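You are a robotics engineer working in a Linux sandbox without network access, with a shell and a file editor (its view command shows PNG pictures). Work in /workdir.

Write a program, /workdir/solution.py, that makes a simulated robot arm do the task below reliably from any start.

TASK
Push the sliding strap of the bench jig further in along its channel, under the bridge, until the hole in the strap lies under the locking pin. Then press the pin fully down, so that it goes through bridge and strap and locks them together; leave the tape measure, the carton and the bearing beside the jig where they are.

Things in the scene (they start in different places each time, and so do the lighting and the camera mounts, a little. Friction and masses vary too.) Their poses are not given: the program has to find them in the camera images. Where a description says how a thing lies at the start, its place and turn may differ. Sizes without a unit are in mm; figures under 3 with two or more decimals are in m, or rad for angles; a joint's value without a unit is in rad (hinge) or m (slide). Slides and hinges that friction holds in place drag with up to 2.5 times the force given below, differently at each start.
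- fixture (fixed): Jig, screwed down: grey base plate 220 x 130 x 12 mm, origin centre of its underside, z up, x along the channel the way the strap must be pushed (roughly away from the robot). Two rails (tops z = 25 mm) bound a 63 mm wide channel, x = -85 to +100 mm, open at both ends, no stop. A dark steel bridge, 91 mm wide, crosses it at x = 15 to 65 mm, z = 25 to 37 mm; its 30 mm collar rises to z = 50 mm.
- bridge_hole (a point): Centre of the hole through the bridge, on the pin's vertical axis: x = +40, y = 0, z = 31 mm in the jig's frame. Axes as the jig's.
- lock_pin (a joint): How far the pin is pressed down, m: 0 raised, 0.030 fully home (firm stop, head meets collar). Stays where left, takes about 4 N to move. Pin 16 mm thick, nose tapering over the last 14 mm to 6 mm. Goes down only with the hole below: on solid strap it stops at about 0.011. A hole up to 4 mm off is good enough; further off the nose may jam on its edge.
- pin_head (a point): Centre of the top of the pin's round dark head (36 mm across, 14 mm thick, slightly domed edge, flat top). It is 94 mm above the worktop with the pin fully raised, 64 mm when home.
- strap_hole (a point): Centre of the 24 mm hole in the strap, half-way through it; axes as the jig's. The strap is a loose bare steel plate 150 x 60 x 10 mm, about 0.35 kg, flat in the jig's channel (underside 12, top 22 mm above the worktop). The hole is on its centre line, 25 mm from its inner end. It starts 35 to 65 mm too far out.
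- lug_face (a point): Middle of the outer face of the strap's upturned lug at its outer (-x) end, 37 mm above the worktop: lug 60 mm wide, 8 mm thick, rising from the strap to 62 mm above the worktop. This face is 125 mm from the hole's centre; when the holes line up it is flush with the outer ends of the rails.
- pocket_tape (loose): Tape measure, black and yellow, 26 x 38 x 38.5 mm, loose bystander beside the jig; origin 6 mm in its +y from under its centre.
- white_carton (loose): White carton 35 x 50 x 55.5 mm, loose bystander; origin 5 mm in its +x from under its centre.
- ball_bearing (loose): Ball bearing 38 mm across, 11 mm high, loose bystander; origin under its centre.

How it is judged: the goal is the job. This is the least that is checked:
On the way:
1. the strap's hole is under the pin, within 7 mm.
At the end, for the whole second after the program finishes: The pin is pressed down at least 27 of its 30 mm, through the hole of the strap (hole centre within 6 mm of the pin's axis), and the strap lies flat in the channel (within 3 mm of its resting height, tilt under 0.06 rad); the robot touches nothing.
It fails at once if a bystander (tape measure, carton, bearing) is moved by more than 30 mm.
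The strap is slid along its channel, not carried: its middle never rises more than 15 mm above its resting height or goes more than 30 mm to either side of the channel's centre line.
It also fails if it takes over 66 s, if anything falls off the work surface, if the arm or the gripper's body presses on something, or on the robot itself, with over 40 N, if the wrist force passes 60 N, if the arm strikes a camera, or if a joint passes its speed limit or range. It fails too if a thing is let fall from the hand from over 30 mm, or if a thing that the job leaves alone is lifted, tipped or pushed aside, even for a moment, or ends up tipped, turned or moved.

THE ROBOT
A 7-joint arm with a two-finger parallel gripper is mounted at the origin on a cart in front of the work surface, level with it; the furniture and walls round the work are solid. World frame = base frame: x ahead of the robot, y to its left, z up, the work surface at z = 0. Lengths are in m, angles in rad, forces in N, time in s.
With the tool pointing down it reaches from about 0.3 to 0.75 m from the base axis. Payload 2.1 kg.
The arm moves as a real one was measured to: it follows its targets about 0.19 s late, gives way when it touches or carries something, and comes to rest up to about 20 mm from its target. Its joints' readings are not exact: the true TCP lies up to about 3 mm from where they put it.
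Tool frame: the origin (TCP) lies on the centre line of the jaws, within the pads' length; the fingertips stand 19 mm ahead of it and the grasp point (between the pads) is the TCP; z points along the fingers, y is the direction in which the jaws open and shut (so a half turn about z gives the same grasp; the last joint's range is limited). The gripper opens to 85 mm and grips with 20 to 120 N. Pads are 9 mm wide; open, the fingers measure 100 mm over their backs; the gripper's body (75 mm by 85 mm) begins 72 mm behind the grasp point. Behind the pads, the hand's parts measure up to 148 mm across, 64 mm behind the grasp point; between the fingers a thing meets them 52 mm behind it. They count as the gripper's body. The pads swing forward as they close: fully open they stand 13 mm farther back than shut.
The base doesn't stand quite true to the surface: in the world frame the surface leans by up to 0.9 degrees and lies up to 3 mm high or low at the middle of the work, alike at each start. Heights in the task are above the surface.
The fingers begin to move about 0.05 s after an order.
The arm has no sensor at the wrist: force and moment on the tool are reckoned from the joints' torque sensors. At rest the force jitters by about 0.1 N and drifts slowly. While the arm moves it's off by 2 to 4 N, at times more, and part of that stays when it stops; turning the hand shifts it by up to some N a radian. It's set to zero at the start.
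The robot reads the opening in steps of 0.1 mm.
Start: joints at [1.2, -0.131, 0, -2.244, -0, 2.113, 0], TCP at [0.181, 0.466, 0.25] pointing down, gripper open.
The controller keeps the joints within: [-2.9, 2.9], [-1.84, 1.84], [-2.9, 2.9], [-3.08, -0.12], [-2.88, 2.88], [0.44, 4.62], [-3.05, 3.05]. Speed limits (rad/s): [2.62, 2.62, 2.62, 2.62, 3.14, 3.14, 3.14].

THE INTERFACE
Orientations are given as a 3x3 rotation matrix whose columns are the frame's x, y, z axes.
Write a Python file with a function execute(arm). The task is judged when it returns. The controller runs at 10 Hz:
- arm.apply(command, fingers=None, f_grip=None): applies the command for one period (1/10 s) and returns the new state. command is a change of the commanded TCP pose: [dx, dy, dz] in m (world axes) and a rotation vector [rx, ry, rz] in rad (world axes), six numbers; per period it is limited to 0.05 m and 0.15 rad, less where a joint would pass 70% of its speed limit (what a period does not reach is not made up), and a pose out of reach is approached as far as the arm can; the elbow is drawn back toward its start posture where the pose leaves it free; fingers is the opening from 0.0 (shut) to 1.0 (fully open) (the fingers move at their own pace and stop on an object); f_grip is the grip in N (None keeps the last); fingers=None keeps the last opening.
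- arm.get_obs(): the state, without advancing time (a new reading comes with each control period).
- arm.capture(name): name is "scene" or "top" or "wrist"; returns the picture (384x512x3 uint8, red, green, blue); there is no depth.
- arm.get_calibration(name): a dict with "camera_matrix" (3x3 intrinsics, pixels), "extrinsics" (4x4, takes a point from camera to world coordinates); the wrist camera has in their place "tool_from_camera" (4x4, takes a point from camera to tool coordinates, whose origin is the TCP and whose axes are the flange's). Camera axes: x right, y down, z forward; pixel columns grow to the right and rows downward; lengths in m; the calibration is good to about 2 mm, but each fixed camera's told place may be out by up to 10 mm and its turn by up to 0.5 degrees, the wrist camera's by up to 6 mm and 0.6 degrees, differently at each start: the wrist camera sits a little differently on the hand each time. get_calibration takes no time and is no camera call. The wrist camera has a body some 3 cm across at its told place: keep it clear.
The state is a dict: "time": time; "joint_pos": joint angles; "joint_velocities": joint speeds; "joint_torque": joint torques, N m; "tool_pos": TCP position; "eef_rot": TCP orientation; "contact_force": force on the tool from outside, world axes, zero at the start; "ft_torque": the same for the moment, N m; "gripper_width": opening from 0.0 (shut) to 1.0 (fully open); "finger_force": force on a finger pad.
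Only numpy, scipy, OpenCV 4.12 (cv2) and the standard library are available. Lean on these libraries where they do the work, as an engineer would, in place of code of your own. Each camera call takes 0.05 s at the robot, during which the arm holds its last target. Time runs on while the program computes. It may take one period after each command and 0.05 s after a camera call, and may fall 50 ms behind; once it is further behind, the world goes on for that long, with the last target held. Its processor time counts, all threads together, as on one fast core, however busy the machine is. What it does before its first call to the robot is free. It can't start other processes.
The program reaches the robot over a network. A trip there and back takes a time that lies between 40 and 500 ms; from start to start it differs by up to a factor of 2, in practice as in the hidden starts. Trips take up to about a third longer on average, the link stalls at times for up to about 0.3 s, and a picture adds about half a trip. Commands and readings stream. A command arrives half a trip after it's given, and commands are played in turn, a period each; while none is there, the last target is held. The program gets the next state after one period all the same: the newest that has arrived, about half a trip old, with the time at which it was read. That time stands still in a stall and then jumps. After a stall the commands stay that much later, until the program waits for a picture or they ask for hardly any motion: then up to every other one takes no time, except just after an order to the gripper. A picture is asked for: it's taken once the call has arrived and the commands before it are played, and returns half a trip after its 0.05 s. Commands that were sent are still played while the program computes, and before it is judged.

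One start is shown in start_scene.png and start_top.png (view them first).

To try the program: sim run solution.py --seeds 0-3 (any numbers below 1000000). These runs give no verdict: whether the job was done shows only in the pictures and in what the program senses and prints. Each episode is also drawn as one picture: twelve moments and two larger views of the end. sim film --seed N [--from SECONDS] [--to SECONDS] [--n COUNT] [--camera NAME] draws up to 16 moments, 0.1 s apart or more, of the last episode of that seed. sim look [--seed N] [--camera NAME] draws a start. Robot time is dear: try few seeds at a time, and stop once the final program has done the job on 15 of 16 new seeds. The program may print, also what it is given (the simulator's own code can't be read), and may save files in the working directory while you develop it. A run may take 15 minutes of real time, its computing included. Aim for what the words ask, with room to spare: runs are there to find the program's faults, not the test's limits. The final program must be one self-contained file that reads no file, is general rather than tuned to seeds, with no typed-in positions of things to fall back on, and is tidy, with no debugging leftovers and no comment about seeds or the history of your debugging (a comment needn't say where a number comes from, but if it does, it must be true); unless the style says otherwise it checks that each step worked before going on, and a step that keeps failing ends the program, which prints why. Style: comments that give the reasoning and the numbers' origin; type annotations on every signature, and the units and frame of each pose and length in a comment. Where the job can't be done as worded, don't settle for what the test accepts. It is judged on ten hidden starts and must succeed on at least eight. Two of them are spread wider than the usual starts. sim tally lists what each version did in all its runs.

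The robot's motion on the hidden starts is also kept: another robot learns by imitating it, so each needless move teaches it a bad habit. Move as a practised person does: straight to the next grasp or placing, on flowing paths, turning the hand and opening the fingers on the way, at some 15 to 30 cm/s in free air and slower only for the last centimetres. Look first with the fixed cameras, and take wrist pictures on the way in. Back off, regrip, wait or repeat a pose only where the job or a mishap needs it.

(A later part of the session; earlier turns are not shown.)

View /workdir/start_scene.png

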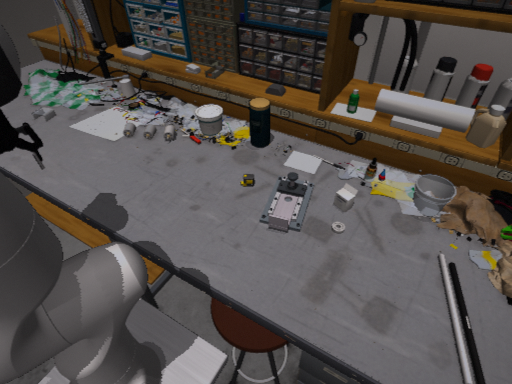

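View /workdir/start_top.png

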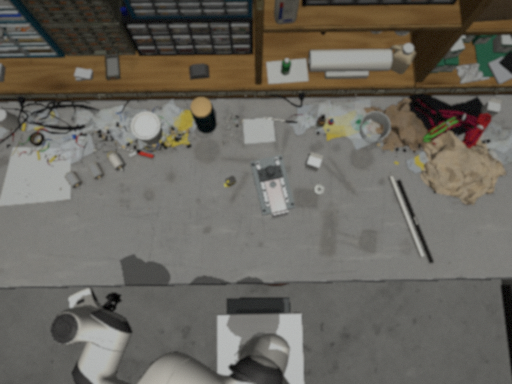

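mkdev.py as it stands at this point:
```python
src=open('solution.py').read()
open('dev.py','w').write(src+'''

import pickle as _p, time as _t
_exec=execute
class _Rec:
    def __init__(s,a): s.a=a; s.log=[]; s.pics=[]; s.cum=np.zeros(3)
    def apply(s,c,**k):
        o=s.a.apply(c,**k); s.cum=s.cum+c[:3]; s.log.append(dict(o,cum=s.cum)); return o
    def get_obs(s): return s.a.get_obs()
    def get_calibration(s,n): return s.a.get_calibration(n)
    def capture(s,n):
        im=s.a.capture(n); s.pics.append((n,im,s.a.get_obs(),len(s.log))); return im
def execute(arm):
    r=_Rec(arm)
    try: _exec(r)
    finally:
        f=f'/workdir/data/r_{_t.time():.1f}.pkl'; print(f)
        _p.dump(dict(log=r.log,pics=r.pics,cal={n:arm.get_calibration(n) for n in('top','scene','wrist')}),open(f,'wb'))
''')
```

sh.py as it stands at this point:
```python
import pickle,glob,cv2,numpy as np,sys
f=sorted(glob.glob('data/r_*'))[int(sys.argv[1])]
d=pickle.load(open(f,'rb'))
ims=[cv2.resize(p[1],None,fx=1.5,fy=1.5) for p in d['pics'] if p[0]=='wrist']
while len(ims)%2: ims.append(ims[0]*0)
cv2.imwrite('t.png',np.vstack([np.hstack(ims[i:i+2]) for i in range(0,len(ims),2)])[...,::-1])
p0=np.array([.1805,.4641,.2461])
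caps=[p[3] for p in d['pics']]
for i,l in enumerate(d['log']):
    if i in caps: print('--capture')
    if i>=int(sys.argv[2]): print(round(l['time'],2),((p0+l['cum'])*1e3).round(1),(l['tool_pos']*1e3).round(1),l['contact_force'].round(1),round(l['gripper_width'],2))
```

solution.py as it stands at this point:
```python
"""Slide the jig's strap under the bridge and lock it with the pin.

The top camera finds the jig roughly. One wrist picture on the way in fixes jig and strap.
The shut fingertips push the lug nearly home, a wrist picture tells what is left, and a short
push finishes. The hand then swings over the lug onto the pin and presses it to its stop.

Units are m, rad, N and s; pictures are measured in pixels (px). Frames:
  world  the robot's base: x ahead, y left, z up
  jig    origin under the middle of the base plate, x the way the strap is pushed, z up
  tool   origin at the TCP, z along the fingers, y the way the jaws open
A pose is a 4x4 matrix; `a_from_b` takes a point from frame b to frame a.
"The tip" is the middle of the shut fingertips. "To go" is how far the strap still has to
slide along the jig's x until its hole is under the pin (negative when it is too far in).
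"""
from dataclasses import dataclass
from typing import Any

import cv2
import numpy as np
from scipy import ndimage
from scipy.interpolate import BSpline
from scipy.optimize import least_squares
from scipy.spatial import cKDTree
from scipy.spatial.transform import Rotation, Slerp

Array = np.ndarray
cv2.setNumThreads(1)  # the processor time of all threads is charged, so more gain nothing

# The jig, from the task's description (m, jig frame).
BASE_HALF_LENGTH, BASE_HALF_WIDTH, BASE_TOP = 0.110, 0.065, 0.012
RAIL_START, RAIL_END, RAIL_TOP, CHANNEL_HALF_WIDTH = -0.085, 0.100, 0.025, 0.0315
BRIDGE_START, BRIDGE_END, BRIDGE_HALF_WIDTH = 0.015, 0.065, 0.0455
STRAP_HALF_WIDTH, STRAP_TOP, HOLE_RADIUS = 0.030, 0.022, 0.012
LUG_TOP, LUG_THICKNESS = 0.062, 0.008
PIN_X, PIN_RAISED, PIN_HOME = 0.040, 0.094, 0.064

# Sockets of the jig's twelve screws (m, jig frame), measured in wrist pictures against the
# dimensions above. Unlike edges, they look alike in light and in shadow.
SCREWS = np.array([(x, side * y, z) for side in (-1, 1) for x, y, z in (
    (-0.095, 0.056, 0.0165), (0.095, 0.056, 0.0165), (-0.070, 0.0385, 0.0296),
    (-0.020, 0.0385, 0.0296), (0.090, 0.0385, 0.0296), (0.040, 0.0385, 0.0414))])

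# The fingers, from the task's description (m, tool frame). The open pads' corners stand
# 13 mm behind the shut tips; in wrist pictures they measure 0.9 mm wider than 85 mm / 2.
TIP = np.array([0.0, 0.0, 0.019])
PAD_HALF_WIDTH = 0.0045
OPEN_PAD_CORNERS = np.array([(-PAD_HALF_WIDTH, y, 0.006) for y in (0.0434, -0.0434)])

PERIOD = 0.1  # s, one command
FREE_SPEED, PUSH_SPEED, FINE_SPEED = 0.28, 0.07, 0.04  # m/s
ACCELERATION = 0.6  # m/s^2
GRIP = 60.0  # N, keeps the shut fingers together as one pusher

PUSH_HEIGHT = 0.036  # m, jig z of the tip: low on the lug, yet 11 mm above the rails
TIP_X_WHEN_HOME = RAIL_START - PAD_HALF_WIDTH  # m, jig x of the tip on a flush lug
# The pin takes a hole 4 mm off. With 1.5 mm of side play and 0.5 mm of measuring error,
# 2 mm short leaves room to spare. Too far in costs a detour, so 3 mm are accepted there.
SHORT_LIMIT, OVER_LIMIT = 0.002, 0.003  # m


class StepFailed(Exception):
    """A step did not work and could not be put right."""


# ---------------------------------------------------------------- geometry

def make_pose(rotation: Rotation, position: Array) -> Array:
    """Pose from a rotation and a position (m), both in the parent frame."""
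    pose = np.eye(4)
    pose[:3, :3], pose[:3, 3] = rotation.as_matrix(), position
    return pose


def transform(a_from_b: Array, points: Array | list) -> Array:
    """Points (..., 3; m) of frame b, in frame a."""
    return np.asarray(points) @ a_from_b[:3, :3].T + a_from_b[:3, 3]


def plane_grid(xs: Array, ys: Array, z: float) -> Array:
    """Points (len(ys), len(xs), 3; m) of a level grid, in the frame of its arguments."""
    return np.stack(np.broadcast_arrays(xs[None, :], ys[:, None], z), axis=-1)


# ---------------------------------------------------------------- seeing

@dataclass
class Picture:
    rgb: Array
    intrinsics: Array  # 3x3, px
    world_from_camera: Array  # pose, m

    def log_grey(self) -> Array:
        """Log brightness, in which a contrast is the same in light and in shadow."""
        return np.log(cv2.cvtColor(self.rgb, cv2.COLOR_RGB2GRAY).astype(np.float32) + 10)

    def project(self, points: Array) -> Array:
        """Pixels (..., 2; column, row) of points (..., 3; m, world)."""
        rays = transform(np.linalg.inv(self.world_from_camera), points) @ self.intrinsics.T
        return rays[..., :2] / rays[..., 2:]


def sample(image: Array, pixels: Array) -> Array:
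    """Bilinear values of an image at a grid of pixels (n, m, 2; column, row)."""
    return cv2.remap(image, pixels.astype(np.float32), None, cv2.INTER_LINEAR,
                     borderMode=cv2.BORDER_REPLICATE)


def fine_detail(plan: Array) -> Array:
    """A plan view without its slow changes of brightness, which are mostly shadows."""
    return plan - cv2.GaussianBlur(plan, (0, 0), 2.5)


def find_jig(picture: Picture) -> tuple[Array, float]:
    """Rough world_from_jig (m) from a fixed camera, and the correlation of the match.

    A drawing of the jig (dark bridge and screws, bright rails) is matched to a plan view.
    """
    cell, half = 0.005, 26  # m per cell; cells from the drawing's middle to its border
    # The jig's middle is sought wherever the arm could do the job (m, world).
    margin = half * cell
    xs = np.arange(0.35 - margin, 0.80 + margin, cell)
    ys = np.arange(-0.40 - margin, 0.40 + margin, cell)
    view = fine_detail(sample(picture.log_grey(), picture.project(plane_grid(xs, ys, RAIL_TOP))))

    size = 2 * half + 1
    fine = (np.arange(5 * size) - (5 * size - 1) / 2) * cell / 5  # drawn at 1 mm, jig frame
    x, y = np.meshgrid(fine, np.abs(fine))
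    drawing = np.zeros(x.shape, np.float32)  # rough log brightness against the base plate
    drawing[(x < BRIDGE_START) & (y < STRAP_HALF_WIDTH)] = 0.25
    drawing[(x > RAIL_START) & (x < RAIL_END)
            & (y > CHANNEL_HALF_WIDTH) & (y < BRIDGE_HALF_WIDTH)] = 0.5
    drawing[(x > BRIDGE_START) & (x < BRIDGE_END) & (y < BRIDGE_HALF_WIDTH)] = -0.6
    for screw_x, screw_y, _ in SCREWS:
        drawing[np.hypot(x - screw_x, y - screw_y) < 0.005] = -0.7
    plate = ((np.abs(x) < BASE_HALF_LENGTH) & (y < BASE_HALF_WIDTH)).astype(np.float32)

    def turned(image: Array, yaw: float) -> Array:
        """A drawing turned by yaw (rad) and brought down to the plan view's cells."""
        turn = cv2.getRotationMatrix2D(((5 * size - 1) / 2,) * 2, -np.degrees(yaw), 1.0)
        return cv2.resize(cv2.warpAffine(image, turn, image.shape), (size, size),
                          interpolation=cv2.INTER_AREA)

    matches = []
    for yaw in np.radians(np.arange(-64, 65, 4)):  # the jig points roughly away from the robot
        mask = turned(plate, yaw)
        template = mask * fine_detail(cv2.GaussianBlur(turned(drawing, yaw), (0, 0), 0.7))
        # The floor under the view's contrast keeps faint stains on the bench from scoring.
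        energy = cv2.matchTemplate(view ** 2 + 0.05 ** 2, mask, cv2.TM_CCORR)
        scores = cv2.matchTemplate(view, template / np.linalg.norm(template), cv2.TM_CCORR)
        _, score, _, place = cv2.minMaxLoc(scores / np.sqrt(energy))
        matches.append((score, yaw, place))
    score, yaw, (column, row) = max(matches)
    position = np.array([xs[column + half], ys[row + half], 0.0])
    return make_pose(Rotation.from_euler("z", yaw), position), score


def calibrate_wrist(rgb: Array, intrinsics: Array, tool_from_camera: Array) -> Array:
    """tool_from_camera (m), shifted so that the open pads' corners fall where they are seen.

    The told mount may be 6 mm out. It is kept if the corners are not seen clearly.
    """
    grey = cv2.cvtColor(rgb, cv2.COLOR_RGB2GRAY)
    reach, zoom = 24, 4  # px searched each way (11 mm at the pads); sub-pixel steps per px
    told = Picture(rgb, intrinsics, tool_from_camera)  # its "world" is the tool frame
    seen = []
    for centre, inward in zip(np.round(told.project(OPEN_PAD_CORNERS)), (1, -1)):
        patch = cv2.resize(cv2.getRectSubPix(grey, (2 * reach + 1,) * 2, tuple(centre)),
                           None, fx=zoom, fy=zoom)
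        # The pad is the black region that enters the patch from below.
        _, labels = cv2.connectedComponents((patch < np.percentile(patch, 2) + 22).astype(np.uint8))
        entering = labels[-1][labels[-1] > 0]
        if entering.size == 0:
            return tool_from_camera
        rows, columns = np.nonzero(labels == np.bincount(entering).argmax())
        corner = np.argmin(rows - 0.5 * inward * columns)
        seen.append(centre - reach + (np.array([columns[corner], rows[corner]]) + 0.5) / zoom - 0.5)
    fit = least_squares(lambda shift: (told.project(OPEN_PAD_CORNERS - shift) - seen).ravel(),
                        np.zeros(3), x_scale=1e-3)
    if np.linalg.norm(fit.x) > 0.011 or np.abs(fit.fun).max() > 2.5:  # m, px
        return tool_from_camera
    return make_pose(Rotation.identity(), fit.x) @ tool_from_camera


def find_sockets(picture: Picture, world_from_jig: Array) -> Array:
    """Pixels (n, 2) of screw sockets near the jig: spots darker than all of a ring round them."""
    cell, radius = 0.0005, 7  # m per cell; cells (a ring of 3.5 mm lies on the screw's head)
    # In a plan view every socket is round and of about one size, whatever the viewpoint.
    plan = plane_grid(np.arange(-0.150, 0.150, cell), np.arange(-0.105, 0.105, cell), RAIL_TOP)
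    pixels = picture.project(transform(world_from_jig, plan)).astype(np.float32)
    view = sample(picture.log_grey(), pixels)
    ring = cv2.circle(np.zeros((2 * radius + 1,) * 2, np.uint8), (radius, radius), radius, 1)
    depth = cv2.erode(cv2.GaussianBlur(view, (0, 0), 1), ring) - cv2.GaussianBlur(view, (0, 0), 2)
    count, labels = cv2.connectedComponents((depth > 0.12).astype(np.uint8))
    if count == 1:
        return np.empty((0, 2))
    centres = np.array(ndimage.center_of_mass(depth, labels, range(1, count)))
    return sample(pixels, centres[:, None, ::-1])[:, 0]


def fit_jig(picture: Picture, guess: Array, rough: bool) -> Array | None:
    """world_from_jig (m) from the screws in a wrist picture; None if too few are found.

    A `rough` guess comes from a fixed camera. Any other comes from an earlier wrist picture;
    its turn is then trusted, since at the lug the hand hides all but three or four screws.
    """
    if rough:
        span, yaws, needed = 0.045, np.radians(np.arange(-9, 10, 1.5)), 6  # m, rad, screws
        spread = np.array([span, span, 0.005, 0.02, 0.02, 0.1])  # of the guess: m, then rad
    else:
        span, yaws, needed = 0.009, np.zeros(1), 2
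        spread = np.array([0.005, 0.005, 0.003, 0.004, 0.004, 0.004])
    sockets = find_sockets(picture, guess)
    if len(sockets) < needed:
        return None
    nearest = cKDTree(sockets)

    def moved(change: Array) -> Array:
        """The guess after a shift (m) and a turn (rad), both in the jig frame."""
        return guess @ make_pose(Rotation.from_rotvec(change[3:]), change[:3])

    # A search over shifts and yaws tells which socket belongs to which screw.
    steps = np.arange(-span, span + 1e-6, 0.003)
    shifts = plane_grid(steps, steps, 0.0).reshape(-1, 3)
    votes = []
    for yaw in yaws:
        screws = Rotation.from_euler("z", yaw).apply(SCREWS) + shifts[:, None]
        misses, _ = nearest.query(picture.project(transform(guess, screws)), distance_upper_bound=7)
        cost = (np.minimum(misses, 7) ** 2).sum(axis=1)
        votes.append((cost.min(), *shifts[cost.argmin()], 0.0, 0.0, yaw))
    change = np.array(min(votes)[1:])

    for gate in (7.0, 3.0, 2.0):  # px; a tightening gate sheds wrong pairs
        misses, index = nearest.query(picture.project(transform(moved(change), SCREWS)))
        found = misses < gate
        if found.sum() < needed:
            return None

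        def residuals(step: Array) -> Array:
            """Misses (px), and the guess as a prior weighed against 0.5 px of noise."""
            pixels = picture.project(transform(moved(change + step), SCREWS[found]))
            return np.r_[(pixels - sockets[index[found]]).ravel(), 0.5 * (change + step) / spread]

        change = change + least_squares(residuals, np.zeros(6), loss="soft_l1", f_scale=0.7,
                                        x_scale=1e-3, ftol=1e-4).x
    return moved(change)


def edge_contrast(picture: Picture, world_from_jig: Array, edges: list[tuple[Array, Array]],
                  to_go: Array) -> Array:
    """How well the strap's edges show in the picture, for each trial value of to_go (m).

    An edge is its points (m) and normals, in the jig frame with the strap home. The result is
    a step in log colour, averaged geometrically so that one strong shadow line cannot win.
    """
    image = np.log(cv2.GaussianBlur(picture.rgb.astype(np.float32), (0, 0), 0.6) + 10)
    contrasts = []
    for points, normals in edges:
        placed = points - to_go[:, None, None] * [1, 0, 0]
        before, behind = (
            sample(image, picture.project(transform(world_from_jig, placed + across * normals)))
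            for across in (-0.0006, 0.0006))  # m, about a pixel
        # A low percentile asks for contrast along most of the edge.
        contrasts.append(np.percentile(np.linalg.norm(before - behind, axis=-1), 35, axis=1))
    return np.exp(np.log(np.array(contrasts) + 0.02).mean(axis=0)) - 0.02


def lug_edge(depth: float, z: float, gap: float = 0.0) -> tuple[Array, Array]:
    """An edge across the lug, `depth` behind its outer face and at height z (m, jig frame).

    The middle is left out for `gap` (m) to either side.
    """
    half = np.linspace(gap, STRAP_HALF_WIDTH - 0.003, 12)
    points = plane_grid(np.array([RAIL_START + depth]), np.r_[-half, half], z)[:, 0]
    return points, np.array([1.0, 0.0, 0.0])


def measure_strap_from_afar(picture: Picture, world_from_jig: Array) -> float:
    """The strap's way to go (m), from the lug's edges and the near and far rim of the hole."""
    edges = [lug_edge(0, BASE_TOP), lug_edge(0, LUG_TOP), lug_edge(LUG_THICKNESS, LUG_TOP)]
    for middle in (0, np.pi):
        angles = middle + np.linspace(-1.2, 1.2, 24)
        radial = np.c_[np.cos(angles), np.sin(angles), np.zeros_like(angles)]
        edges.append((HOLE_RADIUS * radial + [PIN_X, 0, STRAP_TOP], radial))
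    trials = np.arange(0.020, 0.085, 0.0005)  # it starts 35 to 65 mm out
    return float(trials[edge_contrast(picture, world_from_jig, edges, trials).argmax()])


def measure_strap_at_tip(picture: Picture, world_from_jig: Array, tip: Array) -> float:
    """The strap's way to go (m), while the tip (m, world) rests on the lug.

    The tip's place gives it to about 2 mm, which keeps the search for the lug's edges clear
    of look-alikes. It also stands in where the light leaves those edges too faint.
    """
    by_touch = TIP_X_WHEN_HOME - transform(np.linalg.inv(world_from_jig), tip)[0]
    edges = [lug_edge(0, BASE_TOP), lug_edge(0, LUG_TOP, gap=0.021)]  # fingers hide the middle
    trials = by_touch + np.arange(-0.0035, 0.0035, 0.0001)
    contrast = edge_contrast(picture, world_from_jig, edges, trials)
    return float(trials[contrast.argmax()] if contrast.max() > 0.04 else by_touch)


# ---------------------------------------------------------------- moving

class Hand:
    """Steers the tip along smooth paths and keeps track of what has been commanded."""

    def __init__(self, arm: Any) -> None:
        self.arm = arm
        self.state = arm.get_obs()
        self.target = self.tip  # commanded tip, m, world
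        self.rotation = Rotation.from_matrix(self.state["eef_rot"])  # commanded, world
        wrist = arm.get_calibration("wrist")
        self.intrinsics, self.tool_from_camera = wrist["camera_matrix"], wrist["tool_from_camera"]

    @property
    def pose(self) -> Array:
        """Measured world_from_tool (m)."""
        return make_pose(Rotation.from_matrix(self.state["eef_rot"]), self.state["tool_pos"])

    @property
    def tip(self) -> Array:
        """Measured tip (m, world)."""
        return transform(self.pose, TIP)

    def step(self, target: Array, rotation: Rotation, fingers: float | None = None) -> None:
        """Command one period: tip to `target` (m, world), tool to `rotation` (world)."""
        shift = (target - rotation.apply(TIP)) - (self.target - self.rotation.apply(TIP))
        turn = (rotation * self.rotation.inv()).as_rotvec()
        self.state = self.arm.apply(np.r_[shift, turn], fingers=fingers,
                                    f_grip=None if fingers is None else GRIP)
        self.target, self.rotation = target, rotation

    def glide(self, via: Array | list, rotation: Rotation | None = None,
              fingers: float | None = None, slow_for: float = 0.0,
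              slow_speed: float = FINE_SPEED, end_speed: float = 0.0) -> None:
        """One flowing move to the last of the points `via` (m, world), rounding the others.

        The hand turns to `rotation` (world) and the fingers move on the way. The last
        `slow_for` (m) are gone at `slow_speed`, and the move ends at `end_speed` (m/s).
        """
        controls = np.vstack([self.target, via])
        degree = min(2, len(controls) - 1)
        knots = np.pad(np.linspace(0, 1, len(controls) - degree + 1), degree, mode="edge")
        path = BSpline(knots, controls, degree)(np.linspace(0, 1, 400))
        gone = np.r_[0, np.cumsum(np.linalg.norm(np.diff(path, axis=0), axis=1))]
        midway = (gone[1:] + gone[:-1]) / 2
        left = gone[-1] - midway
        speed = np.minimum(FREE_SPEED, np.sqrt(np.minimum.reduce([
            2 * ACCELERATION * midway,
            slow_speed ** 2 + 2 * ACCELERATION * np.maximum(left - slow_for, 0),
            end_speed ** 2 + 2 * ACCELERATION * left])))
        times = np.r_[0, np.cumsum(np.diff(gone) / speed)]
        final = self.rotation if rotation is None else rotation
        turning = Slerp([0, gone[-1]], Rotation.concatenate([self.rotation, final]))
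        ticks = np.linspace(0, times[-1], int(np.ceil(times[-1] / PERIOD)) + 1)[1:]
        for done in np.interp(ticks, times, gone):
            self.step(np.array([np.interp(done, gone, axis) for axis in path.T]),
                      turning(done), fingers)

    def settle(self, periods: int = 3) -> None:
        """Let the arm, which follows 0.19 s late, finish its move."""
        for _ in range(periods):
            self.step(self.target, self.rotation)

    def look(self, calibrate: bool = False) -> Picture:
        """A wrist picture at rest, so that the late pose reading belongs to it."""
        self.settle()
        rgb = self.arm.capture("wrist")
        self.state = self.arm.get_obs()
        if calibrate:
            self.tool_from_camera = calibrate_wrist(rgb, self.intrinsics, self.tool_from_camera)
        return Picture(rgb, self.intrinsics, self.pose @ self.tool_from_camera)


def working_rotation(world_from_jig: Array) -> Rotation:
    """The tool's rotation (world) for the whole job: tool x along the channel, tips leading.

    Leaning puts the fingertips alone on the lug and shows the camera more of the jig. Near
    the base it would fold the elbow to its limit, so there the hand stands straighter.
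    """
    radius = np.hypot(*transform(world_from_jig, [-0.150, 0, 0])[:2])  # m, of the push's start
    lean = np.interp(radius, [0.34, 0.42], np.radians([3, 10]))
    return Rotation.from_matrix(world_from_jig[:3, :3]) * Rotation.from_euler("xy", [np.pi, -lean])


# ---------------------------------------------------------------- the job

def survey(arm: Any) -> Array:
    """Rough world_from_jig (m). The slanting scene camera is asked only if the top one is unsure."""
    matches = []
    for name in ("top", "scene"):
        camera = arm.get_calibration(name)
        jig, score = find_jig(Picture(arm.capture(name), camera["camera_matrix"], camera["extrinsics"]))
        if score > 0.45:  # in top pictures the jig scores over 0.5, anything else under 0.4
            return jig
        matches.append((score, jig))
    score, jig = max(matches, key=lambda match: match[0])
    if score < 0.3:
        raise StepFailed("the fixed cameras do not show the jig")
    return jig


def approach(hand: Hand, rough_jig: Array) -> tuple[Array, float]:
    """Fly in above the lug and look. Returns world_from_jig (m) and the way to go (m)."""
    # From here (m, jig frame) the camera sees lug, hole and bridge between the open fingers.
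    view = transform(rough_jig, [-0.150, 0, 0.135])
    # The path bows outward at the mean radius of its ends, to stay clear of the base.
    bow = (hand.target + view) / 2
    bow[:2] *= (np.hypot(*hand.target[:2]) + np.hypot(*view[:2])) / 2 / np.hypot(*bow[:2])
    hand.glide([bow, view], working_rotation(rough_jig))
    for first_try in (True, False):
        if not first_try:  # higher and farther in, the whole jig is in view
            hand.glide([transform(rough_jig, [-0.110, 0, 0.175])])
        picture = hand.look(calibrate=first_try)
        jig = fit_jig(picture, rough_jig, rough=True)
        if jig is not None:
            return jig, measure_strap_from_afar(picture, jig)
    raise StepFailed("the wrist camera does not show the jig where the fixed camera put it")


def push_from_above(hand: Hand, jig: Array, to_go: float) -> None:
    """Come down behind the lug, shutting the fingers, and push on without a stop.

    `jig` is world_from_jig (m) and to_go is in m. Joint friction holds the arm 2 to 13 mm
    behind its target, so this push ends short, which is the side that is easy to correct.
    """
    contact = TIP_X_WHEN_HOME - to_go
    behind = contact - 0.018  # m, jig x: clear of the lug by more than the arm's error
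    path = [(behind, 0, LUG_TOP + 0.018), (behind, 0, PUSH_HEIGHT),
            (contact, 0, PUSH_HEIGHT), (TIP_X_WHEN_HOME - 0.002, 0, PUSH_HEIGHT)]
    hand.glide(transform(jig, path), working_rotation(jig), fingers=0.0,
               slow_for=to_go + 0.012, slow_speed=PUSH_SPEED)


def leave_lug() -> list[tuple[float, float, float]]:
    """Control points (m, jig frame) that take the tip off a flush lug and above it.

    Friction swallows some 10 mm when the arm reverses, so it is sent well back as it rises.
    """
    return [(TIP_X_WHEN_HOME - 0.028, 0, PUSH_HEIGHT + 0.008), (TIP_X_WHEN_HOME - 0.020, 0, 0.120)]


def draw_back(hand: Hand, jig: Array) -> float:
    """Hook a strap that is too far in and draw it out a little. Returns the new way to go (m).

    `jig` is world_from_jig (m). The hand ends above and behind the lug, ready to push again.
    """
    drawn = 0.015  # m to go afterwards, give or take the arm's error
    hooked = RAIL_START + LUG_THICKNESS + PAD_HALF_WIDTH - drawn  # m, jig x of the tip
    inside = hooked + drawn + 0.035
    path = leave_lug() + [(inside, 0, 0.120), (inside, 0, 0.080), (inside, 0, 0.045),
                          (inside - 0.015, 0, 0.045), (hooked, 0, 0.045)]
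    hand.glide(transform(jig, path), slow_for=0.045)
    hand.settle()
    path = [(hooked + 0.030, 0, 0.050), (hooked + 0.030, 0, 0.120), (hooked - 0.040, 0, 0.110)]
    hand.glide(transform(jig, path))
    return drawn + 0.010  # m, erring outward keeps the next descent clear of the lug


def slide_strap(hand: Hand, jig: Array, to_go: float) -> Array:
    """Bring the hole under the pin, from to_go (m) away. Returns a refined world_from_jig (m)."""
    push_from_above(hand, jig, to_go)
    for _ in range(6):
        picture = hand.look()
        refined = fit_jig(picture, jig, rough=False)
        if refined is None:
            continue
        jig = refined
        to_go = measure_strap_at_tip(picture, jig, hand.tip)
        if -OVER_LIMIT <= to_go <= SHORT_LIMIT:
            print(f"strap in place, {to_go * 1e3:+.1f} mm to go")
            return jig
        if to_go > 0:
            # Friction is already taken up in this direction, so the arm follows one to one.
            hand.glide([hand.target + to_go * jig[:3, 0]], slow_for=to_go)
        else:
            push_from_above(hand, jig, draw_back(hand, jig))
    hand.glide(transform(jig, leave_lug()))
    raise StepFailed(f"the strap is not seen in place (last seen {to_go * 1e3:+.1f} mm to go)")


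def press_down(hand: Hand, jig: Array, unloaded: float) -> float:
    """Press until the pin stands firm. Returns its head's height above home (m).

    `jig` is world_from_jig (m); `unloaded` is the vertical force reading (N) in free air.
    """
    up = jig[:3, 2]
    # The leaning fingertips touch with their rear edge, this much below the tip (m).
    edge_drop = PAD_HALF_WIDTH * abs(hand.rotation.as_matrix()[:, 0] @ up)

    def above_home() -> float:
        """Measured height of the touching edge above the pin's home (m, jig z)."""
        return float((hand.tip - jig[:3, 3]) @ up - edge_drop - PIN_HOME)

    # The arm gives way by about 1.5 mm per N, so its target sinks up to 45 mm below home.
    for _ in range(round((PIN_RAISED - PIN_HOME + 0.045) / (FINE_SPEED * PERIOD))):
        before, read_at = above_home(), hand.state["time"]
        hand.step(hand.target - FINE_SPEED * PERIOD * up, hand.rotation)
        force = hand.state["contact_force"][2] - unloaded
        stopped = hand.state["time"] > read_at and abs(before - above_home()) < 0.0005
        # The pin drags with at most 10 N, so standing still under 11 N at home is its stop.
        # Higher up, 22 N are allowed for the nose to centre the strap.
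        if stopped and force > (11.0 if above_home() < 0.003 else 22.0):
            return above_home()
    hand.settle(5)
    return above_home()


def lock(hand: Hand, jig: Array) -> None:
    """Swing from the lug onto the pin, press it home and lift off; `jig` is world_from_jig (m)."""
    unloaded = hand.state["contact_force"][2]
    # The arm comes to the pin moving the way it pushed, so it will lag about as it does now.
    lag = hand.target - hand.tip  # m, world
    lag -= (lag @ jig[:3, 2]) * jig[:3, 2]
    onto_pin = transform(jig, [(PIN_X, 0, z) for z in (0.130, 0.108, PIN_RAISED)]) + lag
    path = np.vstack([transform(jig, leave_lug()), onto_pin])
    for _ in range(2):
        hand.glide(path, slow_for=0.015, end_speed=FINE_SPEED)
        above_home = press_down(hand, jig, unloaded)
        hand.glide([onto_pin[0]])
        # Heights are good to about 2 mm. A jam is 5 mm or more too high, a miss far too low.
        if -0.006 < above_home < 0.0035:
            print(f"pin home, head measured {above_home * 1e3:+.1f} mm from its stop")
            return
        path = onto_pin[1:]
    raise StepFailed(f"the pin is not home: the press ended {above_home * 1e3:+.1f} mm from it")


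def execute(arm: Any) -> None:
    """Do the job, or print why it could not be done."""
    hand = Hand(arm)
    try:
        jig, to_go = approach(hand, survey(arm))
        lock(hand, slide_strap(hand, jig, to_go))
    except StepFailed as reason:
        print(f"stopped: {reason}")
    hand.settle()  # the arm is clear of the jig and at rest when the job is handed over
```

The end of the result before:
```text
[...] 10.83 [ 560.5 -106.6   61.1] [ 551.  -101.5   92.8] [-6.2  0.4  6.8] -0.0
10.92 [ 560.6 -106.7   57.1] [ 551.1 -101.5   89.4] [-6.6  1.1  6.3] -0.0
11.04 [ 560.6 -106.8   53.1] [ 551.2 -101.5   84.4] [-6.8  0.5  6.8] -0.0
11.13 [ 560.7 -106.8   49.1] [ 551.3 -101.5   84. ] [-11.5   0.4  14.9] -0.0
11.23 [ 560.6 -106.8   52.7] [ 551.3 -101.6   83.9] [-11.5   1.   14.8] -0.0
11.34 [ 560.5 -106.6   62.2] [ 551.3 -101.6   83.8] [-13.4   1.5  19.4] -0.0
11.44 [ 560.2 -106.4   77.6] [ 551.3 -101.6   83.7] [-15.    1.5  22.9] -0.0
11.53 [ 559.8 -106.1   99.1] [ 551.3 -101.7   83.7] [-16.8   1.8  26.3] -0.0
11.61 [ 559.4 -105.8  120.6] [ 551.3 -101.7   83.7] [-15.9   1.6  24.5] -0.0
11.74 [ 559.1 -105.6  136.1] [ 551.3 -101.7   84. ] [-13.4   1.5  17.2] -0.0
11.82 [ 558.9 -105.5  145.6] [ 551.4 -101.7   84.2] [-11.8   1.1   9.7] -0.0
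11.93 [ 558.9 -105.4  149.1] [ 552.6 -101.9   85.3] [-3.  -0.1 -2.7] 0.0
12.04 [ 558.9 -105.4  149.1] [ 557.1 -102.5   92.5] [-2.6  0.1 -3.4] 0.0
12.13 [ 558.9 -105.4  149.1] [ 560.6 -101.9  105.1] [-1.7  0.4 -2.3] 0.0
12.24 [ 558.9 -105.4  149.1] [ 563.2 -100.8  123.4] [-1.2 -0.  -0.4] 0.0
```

```bash
cd /workdir; python3 - <<'E'
s=open('solution.py').read()
def R(a,b):
    global s
    assert s.count(a)==1,a
    s=s.replace(a,b)
R('''The shut fingertips push the lug nearly home, a wrist picture tells what is left, and a short
push finishes. The hand then swings over the lug onto the pin and presses it to its stop.''','''The shut fingertips push the lug home; a wrist picture checks that, and a short push makes up
what is missing. The hand then swings over the lug onto the pin and presses it to its stop.''')
R('''# 2 mm short leaves room to spare. Too far in costs a detour, so 3 mm are accepted there.
SHORT_LIMIT, OVER_LIMIT = 0.002, 0.003  # m''','''# 2.5 mm short still leaves room. Too far in costs a detour, so 3 mm are accepted there.
SHORT_LIMIT, OVER_LIMIT = 0.0025, 0.003  # m
BLOCKED_FORCE = 20.0  # N; the strap weighs 3.4 N and the force reading errs by up to some 7 N''')
R('''`jig` is world_from_jig (m) and to_go is in m. Joint friction holds the arm 2 to 13 mm
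    behind its target, so this push ends short, which is the side that is easy to correct.''','''`jig` is world_from_jig (m) and to_go is in m. Joint friction was measured to stop the arm
    1 to 6 mm behind its target here. Aiming only 1 mm past home leaves the strap home or a
    little short, which is the side that is easy to correct.''')
R("(TIP_X_WHEN_HOME - 0.002, 0, PUSH_HEIGHT)]","(TIP_X_WHEN_HOME + 0.001, 0, PUSH_HEIGHT)]")
R('''        refined = fit_jig(picture, jig, rough=False)
        if refined is None:
            continue
        jig = refined
''','''        if np.linalg.norm(hand.state["contact_force"]) > BLOCKED_FORCE:
            break
        refined = fit_jig(picture, jig, rough=False)
        if refined is not None:  # otherwise the earlier fit, good to about 2 mm, stands
            jig = refined
''')
R('''f"the strap is not seen in place (last seen {to_go * 1e3:+.1f} mm to go)"''','''f"the strap does not slide into place (last seen {to_go * 1e3:+.1f} mm to go)"''')
R('''def calibrate_wrist(rgb: Array, intrinsics: Array, tool_from_camera: Array) -> Array:''','''def calibrate_wrist(rgb: Array, intrinsics: Array, tool_from_camera: Array) -> Array | None:''')
R("The told mount may be 6 mm out. It is kept if the corners are not seen clearly.","The told mount may be 6 mm out. Returns None if the corners are not seen clearly.")
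s=s.replace("            return tool_from_camera\n","            return None\n").replace("        return tool_from_camera\n","        return None\n")
R('''wrist["camera_matrix"], wrist["tool_from_camera"]
''','''wrist["camera_matrix"], wrist["tool_from_camera"]
        self.calibrated = False
''')
R('''    def look(self, calibrate: bool = False) -> Picture:
        """A wrist picture at rest, so that the late pose reading belongs to it."""''','''    def look(self) -> Picture:
        """A wrist picture at rest, so that the late pose reading belongs to it.

        The first one that shows the open pads clearly also corrects the camera's mount.
        """''')
R('''        if calibrate:
            self.tool_from_camera = calibrate_wrist(rgb, self.intrinsics, self.tool_from_camera)
''','''        if not self.calibrated and self.state["gripper_width"] > 0.98:
            corrected = calibrate_wrist(rgb, self.intrinsics, self.tool_from_camera)
            if corrected is not None:
                self.tool_from_camera, self.calibrated = corrected, True
''')
R('''        if not first_try:  # higher and farther in, the whole jig is in view''','''        if not first_try:  # a higher view shows more screws, and the pads against other ground''')
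R("hand.look(calibrate=first_try)","hand.look()")
R('''        if jig is not None:
            return jig, measure''','''        if jig is not None and (hand.calibrated or not first_try):
            return jig, measure''')
R('''    """Rough world_from_jig (m). The slanting scene camera is asked only if the top one is unsure."""''','''    """Rough world_from_jig (m). The scene camera is asked only if the top one is unsure."""''')
R('''        jig, score = find_jig(Picture(arm.capture(name), camera["camera_matrix"], camera["extrinsics"]))
''','''        picture = Picture(arm.capture(name), camera["camera_matrix"], camera["extrinsics"])
        jig, score = find_jig(picture)
''')
open('solution.py','w').write(s)
E
cat > cm.py <<'E'
import pickle,glob,sys
from solution import *
import solution
src=open('solution.py').read();np.set_printoptions(suppress=True,precision=1)
fs={}
for th in(12,22,35,45):
    g={'__name__':'solution'};exec(src.replace('patch, 2) + 22',f'patch, 2) + {th}'),g);fs[th]=g['calibrate_wrist']
for f in sorted(glob.glob('data/r_*'))[int(sys.argv[1]):]:
    d=pickle.load(open(f,'rb'));c=d['cal']['wrist'];im=[p for p in d['pics'] if p[0]=='wrist'][0][1]
    r=[fn(im,c['camera_matrix'],c['tool_from_camera']) for fn in fs.values()]
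    print([None if x is None else ((x-c['tool_from_camera'])[:3,3]*1e3).round(1).tolist() for x in r])
E
python3 cm.py 0
python3 mkdev.py; python3 - <<'E'
s=open('/workdir/dev.py').read()
s=s.replace("(TIP_X_WHEN_HOME + 0.001, 0, PUSH_HEIGHT)]","(TIP_X_WHEN_HOME + _EXTRA.pop(), 0, PUSH_HEIGHT)]")+"\n_EXTRA=[0.001,0.001,0.001,0.011]\n"
s=s.replace("        if jig is not None and (hand.calibrated or not first_try):","        if jig is not None and not first_try:")
open('/workdir/dev_over.py','w').write(s)
E
sim run dev_over.py --seeds 3; python3 sh.py -1 60
```

```text
[[-2.9, -4.2, 0.2], [-2.8, -4.2, 0.2], [-2.7, -4.2, 0.2], [-2.5, -4.1, 0.3]]
[[-3.3, 0.8, 4.1], [-3.1, 0.8, 4.0], [-2.9, 0.8, 4.2], [-3.2, 0.7, 3.6]]
[[-0.0, 0.1, 2.1], [0.1, 0.1, 2.1], [0.1, 0.0, 1.8], [-0.1, 0.0, 1.4]]
[[-2.2, -3.9, 1.0], [-2.3, -3.9, 0.5], [-2.2, -3.9, 0.5], [-2.2, -4.1, 0.3]]
[[-4.8, 1.0, -1.3], [-4.6, 1.0, -1.3], [-4.4, 1.0, -1.4], [-4.5, 0.9, -1.6]]
[[-0.7, -0.9, -2.8], [-1.1, -1.0, -3.7], [-1.1, -0.9, -4.0], [-0.8, -0.9, -3.6]]
[[-2.4, -4.0, 0.8], [-2.3, -3.9, 0.5], [-2.3, -4.0, 0.3], [-2.5, -4.2, -0.2]]
[[-1.5, 0.6, 4.5], [-1.2, 0.6, 4.7], [-1.4, 0.5, 4.3], [-1.3, 0.5, 4.2]]
[[-0.3, -0.4, -2.4], [-0.1, -0.4, -2.4], [-0.3, -0.4, -2.9], [-0.1, -0.5, -2.7]]
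seed 3: ran (19.7 s, 0.17 s of it while the program computed)
  peaks (forces smoothed over 0.04 s; joint_speed as a share of its limit): {'wrist_N': 24.77, 'joint_speed': 0.32}
  printed:
    strap in place, +0.6 mm to go
    pin home, head measured +0.0 mm from its stop
    /workdir/data/r_1799221361.8.pkl
seed 3 drawn, picture: /workdir/pics/film_13_3.png
1 run
--capture
--capture
--capture
7.1 [506.9 -22.1  53. ] [487.9 -21.   54.3] [-1.9 -3.5 -0.9] 0.0
7.22 [506.9 -22.1  53. ] [494.9 -20.5  54.4] [-0.3 -2.5 -1. ] 0.0
--capture
7.61 [502.9 -22.2  54. ] [500.4 -20.2  53.8] [-1.6 -2.8 -0.7] -0.0
7.72 [493.8 -22.5  57.3] [500.4 -20.2  53.8] [-2.  -3.  -0.6] -0.0
7.83 [481.2 -22.9  66.1] [500.4 -20.2  53.8] [-1.8 -2.8 -0.4] -0.0
7.92 [471.9 -22.9  84.8] [500.3 -20.3  53.7] [-0.9 -2.9 -1.3] 0.0
8.03 [473.4 -22.3 110.9] [498.4 -20.7  53.1] [ 0.6 -2.4 -0.4] 0.0
8.12 [488.6 -20.6 132.8] [493.3 -21.1  54.1] [ 0.6 -3.2 -2.2] 0.0
8.22 [514.9 -18.1 138.3] [486.4 -20.6  62.2] [-0.2 -2.5 -4.6] 0.0
8.32 [540.8 -15.7 131.6] [484.2 -19.2  80.9] [-0.4 -3.1 -2.6] 0.0
8.42 [547.  -15.4 107.7] [488.8 -17.3 106.3] [-1.5 -3.  -2.4] 0.0
8.52 [547.3 -15.7  87.6] [501.9 -15.5 129.3] [-0.8 -1.8 -1. ] 0.0
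8.61 [547.  -15.9  73.2] [517.8 -14.2 140.9] [ 0.6 -1.8  0.4] 0.0
8.71 [543.9 -16.3  65.3] [529.5 -13.5 136.6] [ 0.2 -1.4  2.2] 0.0
8.82 [540.1 -16.6  63.8] [534.2 -13.2 113. ] [ 0.6 -1.8 -0.4] 0.0
8.91 [536.2 -17.   63.7] [534.4 -13.2  92.8] [-0.4 -1.9 -0.7] 0.0
9.02 [532.4 -17.4  63.6] [532.9 -13.7  71.4] [ 0.7 -1.9 -1.5] 0.0
9.12 [528.5 -17.7  63.6] [531.4 -14.4  60.5] [ 0.3 -1.9 -1.6] 0.0
9.22 [524.6 -18.1  63.5] [531.  -15.1  57.7] [-0.5 -2.  -0.7] 0.0
9.32 [520.7 -18.5  63.5] [531.5 -15.8  58. ] [-0.8 -1.7 -0.3] 0.0
9.43 [516.8 -18.8  63.4] [530.7 -16.3  57.6] [-0.4 -1.9 -0.5] 0.0
9.5 [512.9 -19.2  63.3] [529.1 -16.6  57.1] [ 0.3 -2.2 -0.2] 0.0
9.62 [509.  -19.6  63.3] [525.7 -16.8  56.5] [ 1.8 -2.2 -0.7] 0.0
9.72 [505.1 -19.9  63.2] [522.5 -17.   56.5] [ 1.9 -2.2 -0.7] 0.0
9.82 [501.2 -20.3  63.2] [519.2 -17.1  56.5] [ 2.2 -1.9 -1.2] 0.0
9.92 [497.9 -20.6  63.1] [515.3 -17.3  56.4] [ 1.5 -2.1 -1.1] 0.0
10.02 [497.9 -20.6  63.1] [511.4 -17.6  56.3] [ 2.  -1.4 -0.5] 0.0
10.12 [497.9 -20.6  63.1] [507.4 -17.8  56.3] [ 1.6 -1.7 -1.4] 0.0
10.22 [497.9 -20.6  63.1] [503.6 -18.   56.2] [ 1.6 -2.5 -1.5] 0.0
10.31 [501.1 -20.3  63.8] [501.1 -18.2  56.4] [ 1.3 -2.9 -1.8] 0.0
10.43 [509.1 -19.5  66.7] [499.7 -18.2  56.8] [ 1.  -2.6 -2.1] 0.0
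10.52 [519.7 -18.4  75.4] [499.6 -18.1  57.1] [ 0.5 -2.7 -1.7] 0.0
10.62 [526.6 -17.6  93.1] [499.7 -17.9  57.4] [-0.2 -2.6 -1.7] 0.0
10.72 [523.5 -17.5 116.8] [501.8 -17.3  58.9] [-0.8 -2.7 -2.8] 0.0
10.82 [502.7 -19.4 128.8] [508.3 -16.5  63.3] [-1.1 -2.4 -2. ] 0.0
10.93 [483.3 -21.2 130.1] [517.6 -15.4  73.4] [-0.6 -1.6 -2. ] 0.0
11.0 [469.3 -22.5 129.1] [522.7 -14.6  84.7] [ 1.6 -2.6 -2.4] 0.0
11.08 [460.6 -23.3 128. ] [523.3 -14.1  99.7] [ 2.3 -1.6 -2.3] 0.0
11.22 [457.1 -23.7 127.5] [511.5 -15.6 119.3] [ 1.5 -3.1 -0.2] 0.0
11.32 [456.5 -23.8 123.9] [494.3 -17.6 125.4] [ 0.7 -2.6 -1.9] 0.0
11.42 [455.3 -24.  114.6] [480.8 -18.4 125.8] [ 0.1 -2.4 -1.1] 0.0
11.52 [453.8 -24.3  99.4] [469.1 -18.5 124.2] [ 0.3 -2.  -2.1] 0.0
11.62 [452.9 -24.6  79.4] [461.4 -18.4 122.5] [ 0.3 -2.2 -0.8] 0.0
11.72 [454.2 -24.7  63.1] [457.3 -18.3 120.2] [ 0.4 -2.  -1.2] 0.0
11.82 [459.3 -24.4  54.2] [454.5 -18.5 116. ] [ 0.  -2.5 -0.4] 0.0
11.92 [466.2 -23.7  53.6] [451.8 -19.1 107.2] [ 0.8 -1.4 -0.2] 0.0
12.03 [473.  -23.1  53.7] [449.1 -20.1  91.4] [-0.5 -2.1 -0.1] 0.0
12.12 [479.9 -22.4  53.8] [447.7 -21.5  74.9] [ 0.6 -1.7 -1.3] 0.0
12.22 [486.7 -21.8  53.9] [447.6 -22.4  62.2] [-1.1 -2.2 -1.6] 0.0
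12.32 [493.5 -21.1  54. ] [451.1 -22.5  54.5] [-0.6 -2.6 -1.8] 0.0
12.42 [497.1 -20.8  54.1] [458.5 -22.   52.9] [-0.6 -3.  -1. ] 0.0
12.53 [497.1 -20.8  54.1] [468.5 -21.6  54.4] [-1.2 -1.1 -1.5] 0.0
12.62 [497.1 -20.8  54.1] [475.9 -21.2  55.6] [-0.3 -1.9 -2.3] 0.0
12.72 [497.1 -20.8  54.1] [482.2 -20.8  55.6] [-2.1 -2.6 -1. ] 0.0
--capture
13.22 [499.7 -20.5  54.1] [490.6 -20.   54.8] [-2.  -2.3 -0.5] 0.0
13.32 [502.4 -20.3  54.2] [490.6 -20.   54.8] [-2.  -2.1 -0.5] 0.0
13.42 [502.4 -20.3  54.2] [490.6 -20.   54.9] [-2.5 -2.2 -0.8] 0.0
13.52 [502.4 -20.3  54.2] [491.2 -19.9  54.9] [-2.2 -2.2 -0.9] 0.0
13.62 [502.4 -20.3  54.2] [492.9 -19.8  54.9] [-1.4 -2.1 -1.3] 0.0
--capture
14.03 [498.7 -20.6  55.1] [495.5 -19.6  54.9] [-2.  -2.3 -0.3] 0.0
14.12 [489.9 -21.4  58.6] [495.5 -19.6  54.9] [-1.7 -1.8 -0.3] 0.0
14.21 [478.4 -22.3  68.4] [495.5 -19.6  54.9] [-1.9 -2.1 -0.3] 0.0
14.32 [471.5 -22.6  88. ] [495.5 -19.6  54.9] [-1.4 -1.8 -0.6] 0.0
14.42 [475.8 -21.9 113.7] [494.7 -19.7  54.6] [ 0.2 -2.1 -1.1] 0.0
14.53 [496.1 -19.9 131.4] [490.1 -20.1  55.6] [ 0.1 -1.1 -2.5] 0.0
14.61 [522.  -17.5 139.9] [485.2 -20.1  61.7] [-1.  -1.5 -3.8] 0.0
14.72 [549.1 -15.1 143.9] [483.7 -19.2  82.2] [-1.8 -1.8 -2.5] 0.0
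14.82 [576.4 -12.6 145.8] [489.4 -17.7 104.5] [-1.2 -3.4 -1.8] 0.0
14.93 [601.4 -10.5 146.4] [505.3 -15.3 129.4] [-1.4 -2.6 -0.8] 0.0
15.03 [620.6  -8.8 145.1] [524.9 -12.9 145.9] [-2.  -3.4 -1.5] 0.0
15.11 [630.5  -8.  138. ] [543.2 -11.  154.2] [ 0.  -2.6  0.1] 0.0
15.21 [630.6  -8.1 130.2] [566.7  -9.1 157.8] [-1.4 -2.4  0.8] 0.0
15.31 [630.7  -8.1 126.2] [589.3  -7.5 156. ] [-0.9 -1.4 -0.4] 0.0
15.41 [630.8  -8.2 122.3] [607.7  -6.5 149.4] [ 1.1 -2.9 -0.4] 0.0
15.51 [630.8  -8.2 118.4] [617.7  -6.2 138.7] [ 1.7 -2.  -1.3] 0.0
15.62 [630.9  -8.3 114.4] [620.7  -6.3 126.6] [ 1.2 -1.5  0.2] 0.0
15.72 [631.   -8.3 110.4] [620.9  -6.3 120.6] [ 2.1 -2.2 -0.8] 0.0
15.82 [631.   -8.4 106.4] [620.9  -6.3 117.1] [ 2.  -2.5  0.6] 0.0
15.93 [631.1  -8.4 102.4] [621.   -6.4 114.6] [ 1.6 -2.6  0.9] 0.0
16.02 [631.2  -8.5  98.4] [621.4  -6.5 112.3] [-2.9 -2.7  7.1] -0.0
16.12 [631.2  -8.5  94.5] [621.3  -6.5 112.2] [-2.2 -2.8  5.5] -0.0
16.22 [631.3  -8.6  90.5] [621.3  -6.5 112.1] [-3.4 -2.7  7.6] -0.0
16.3 [631.4  -8.6  86.5] [621.3  -6.5 111.9] [-3.3 -2.7  8.3] -0.0
16.42 [631.4  -8.6  82.5] [621.4  -6.5 110.1] [-4.3 -2.8  8.7] -0.0
16.52 [631.5  -8.7  78.5] [621.4  -6.5 106.5] [-4.6 -2.5  8.1] -0.0
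16.62 [631.6  -8.7  74.5] [621.5  -6.5 102.7] [-4.8 -1.8  7.7] -0.0
16.72 [631.6  -8.8  70.5] [621.6  -6.4  98.1] [-4.8 -2.5  7.6] -0.0
16.82 [631.7  -8.8  66.5] [621.7  -6.4  93.3] [-5.5 -2.4  7. ] -0.0
16.92 [631.8  -8.9  62.5] [621.8  -6.4  89.5] [-5.9 -1.3  7.8] -0.0
17.02 [631.8  -8.9  58.5] [621.9  -6.4  85.1] [-9.4 -1.3 20.9] -0.0
17.11 [631.9  -9.   54.5] [622.   -6.4  85.1] [-8.4 -1.3 14.7] -0.0
17.22 [631.9  -8.9  57.9] [621.9  -6.4  85.1] [-8.6 -1.  16.8] -0.0
17.31 [631.7  -8.8  67. ] [621.9  -6.4  85. ] [-10.   -0.7  19.9] -0.0
17.42 [631.5  -8.7  81.8] [621.9  -6.4  84.9] [-11.5  -0.8  22.1] -0.0
17.52 [631.1  -8.4 102.4] [622.   -6.4  85. ] [-10.7  -0.7  19.2] -0.0
17.62 [630.8  -8.2 123.1] [622.1  -6.4  85.3] [-8.8 -1.2 12.4] -0.0
17.72 [630.5  -8.  137.9] [622.2  -6.4  85.6] [-2.  -1.   2.1] -0.0
17.82 [630.4  -7.9 147. ] [625.   -6.4  88.4] [ 0.3 -1.4 -2. ] 0.0
17.93 [630.3  -7.9 150.4] [629.6  -6.4  99. ] [ 1.  -1.4 -1.9] 0.0
18.02 [630.3  -7.9 150.4] [632.3  -6.1 113.2] [ 0.  -2.5 -1.9] 0.0
18.12 [630.3  -7.9 150.4] [633.6  -5.8 129.6] [ 0.8 -2.9 -0.2] 0.0
18.23 [630.3  -7.9 150.4] [633.3  -5.6 142.4] [ 1.4 -3.3 -0. ] 0.0
```

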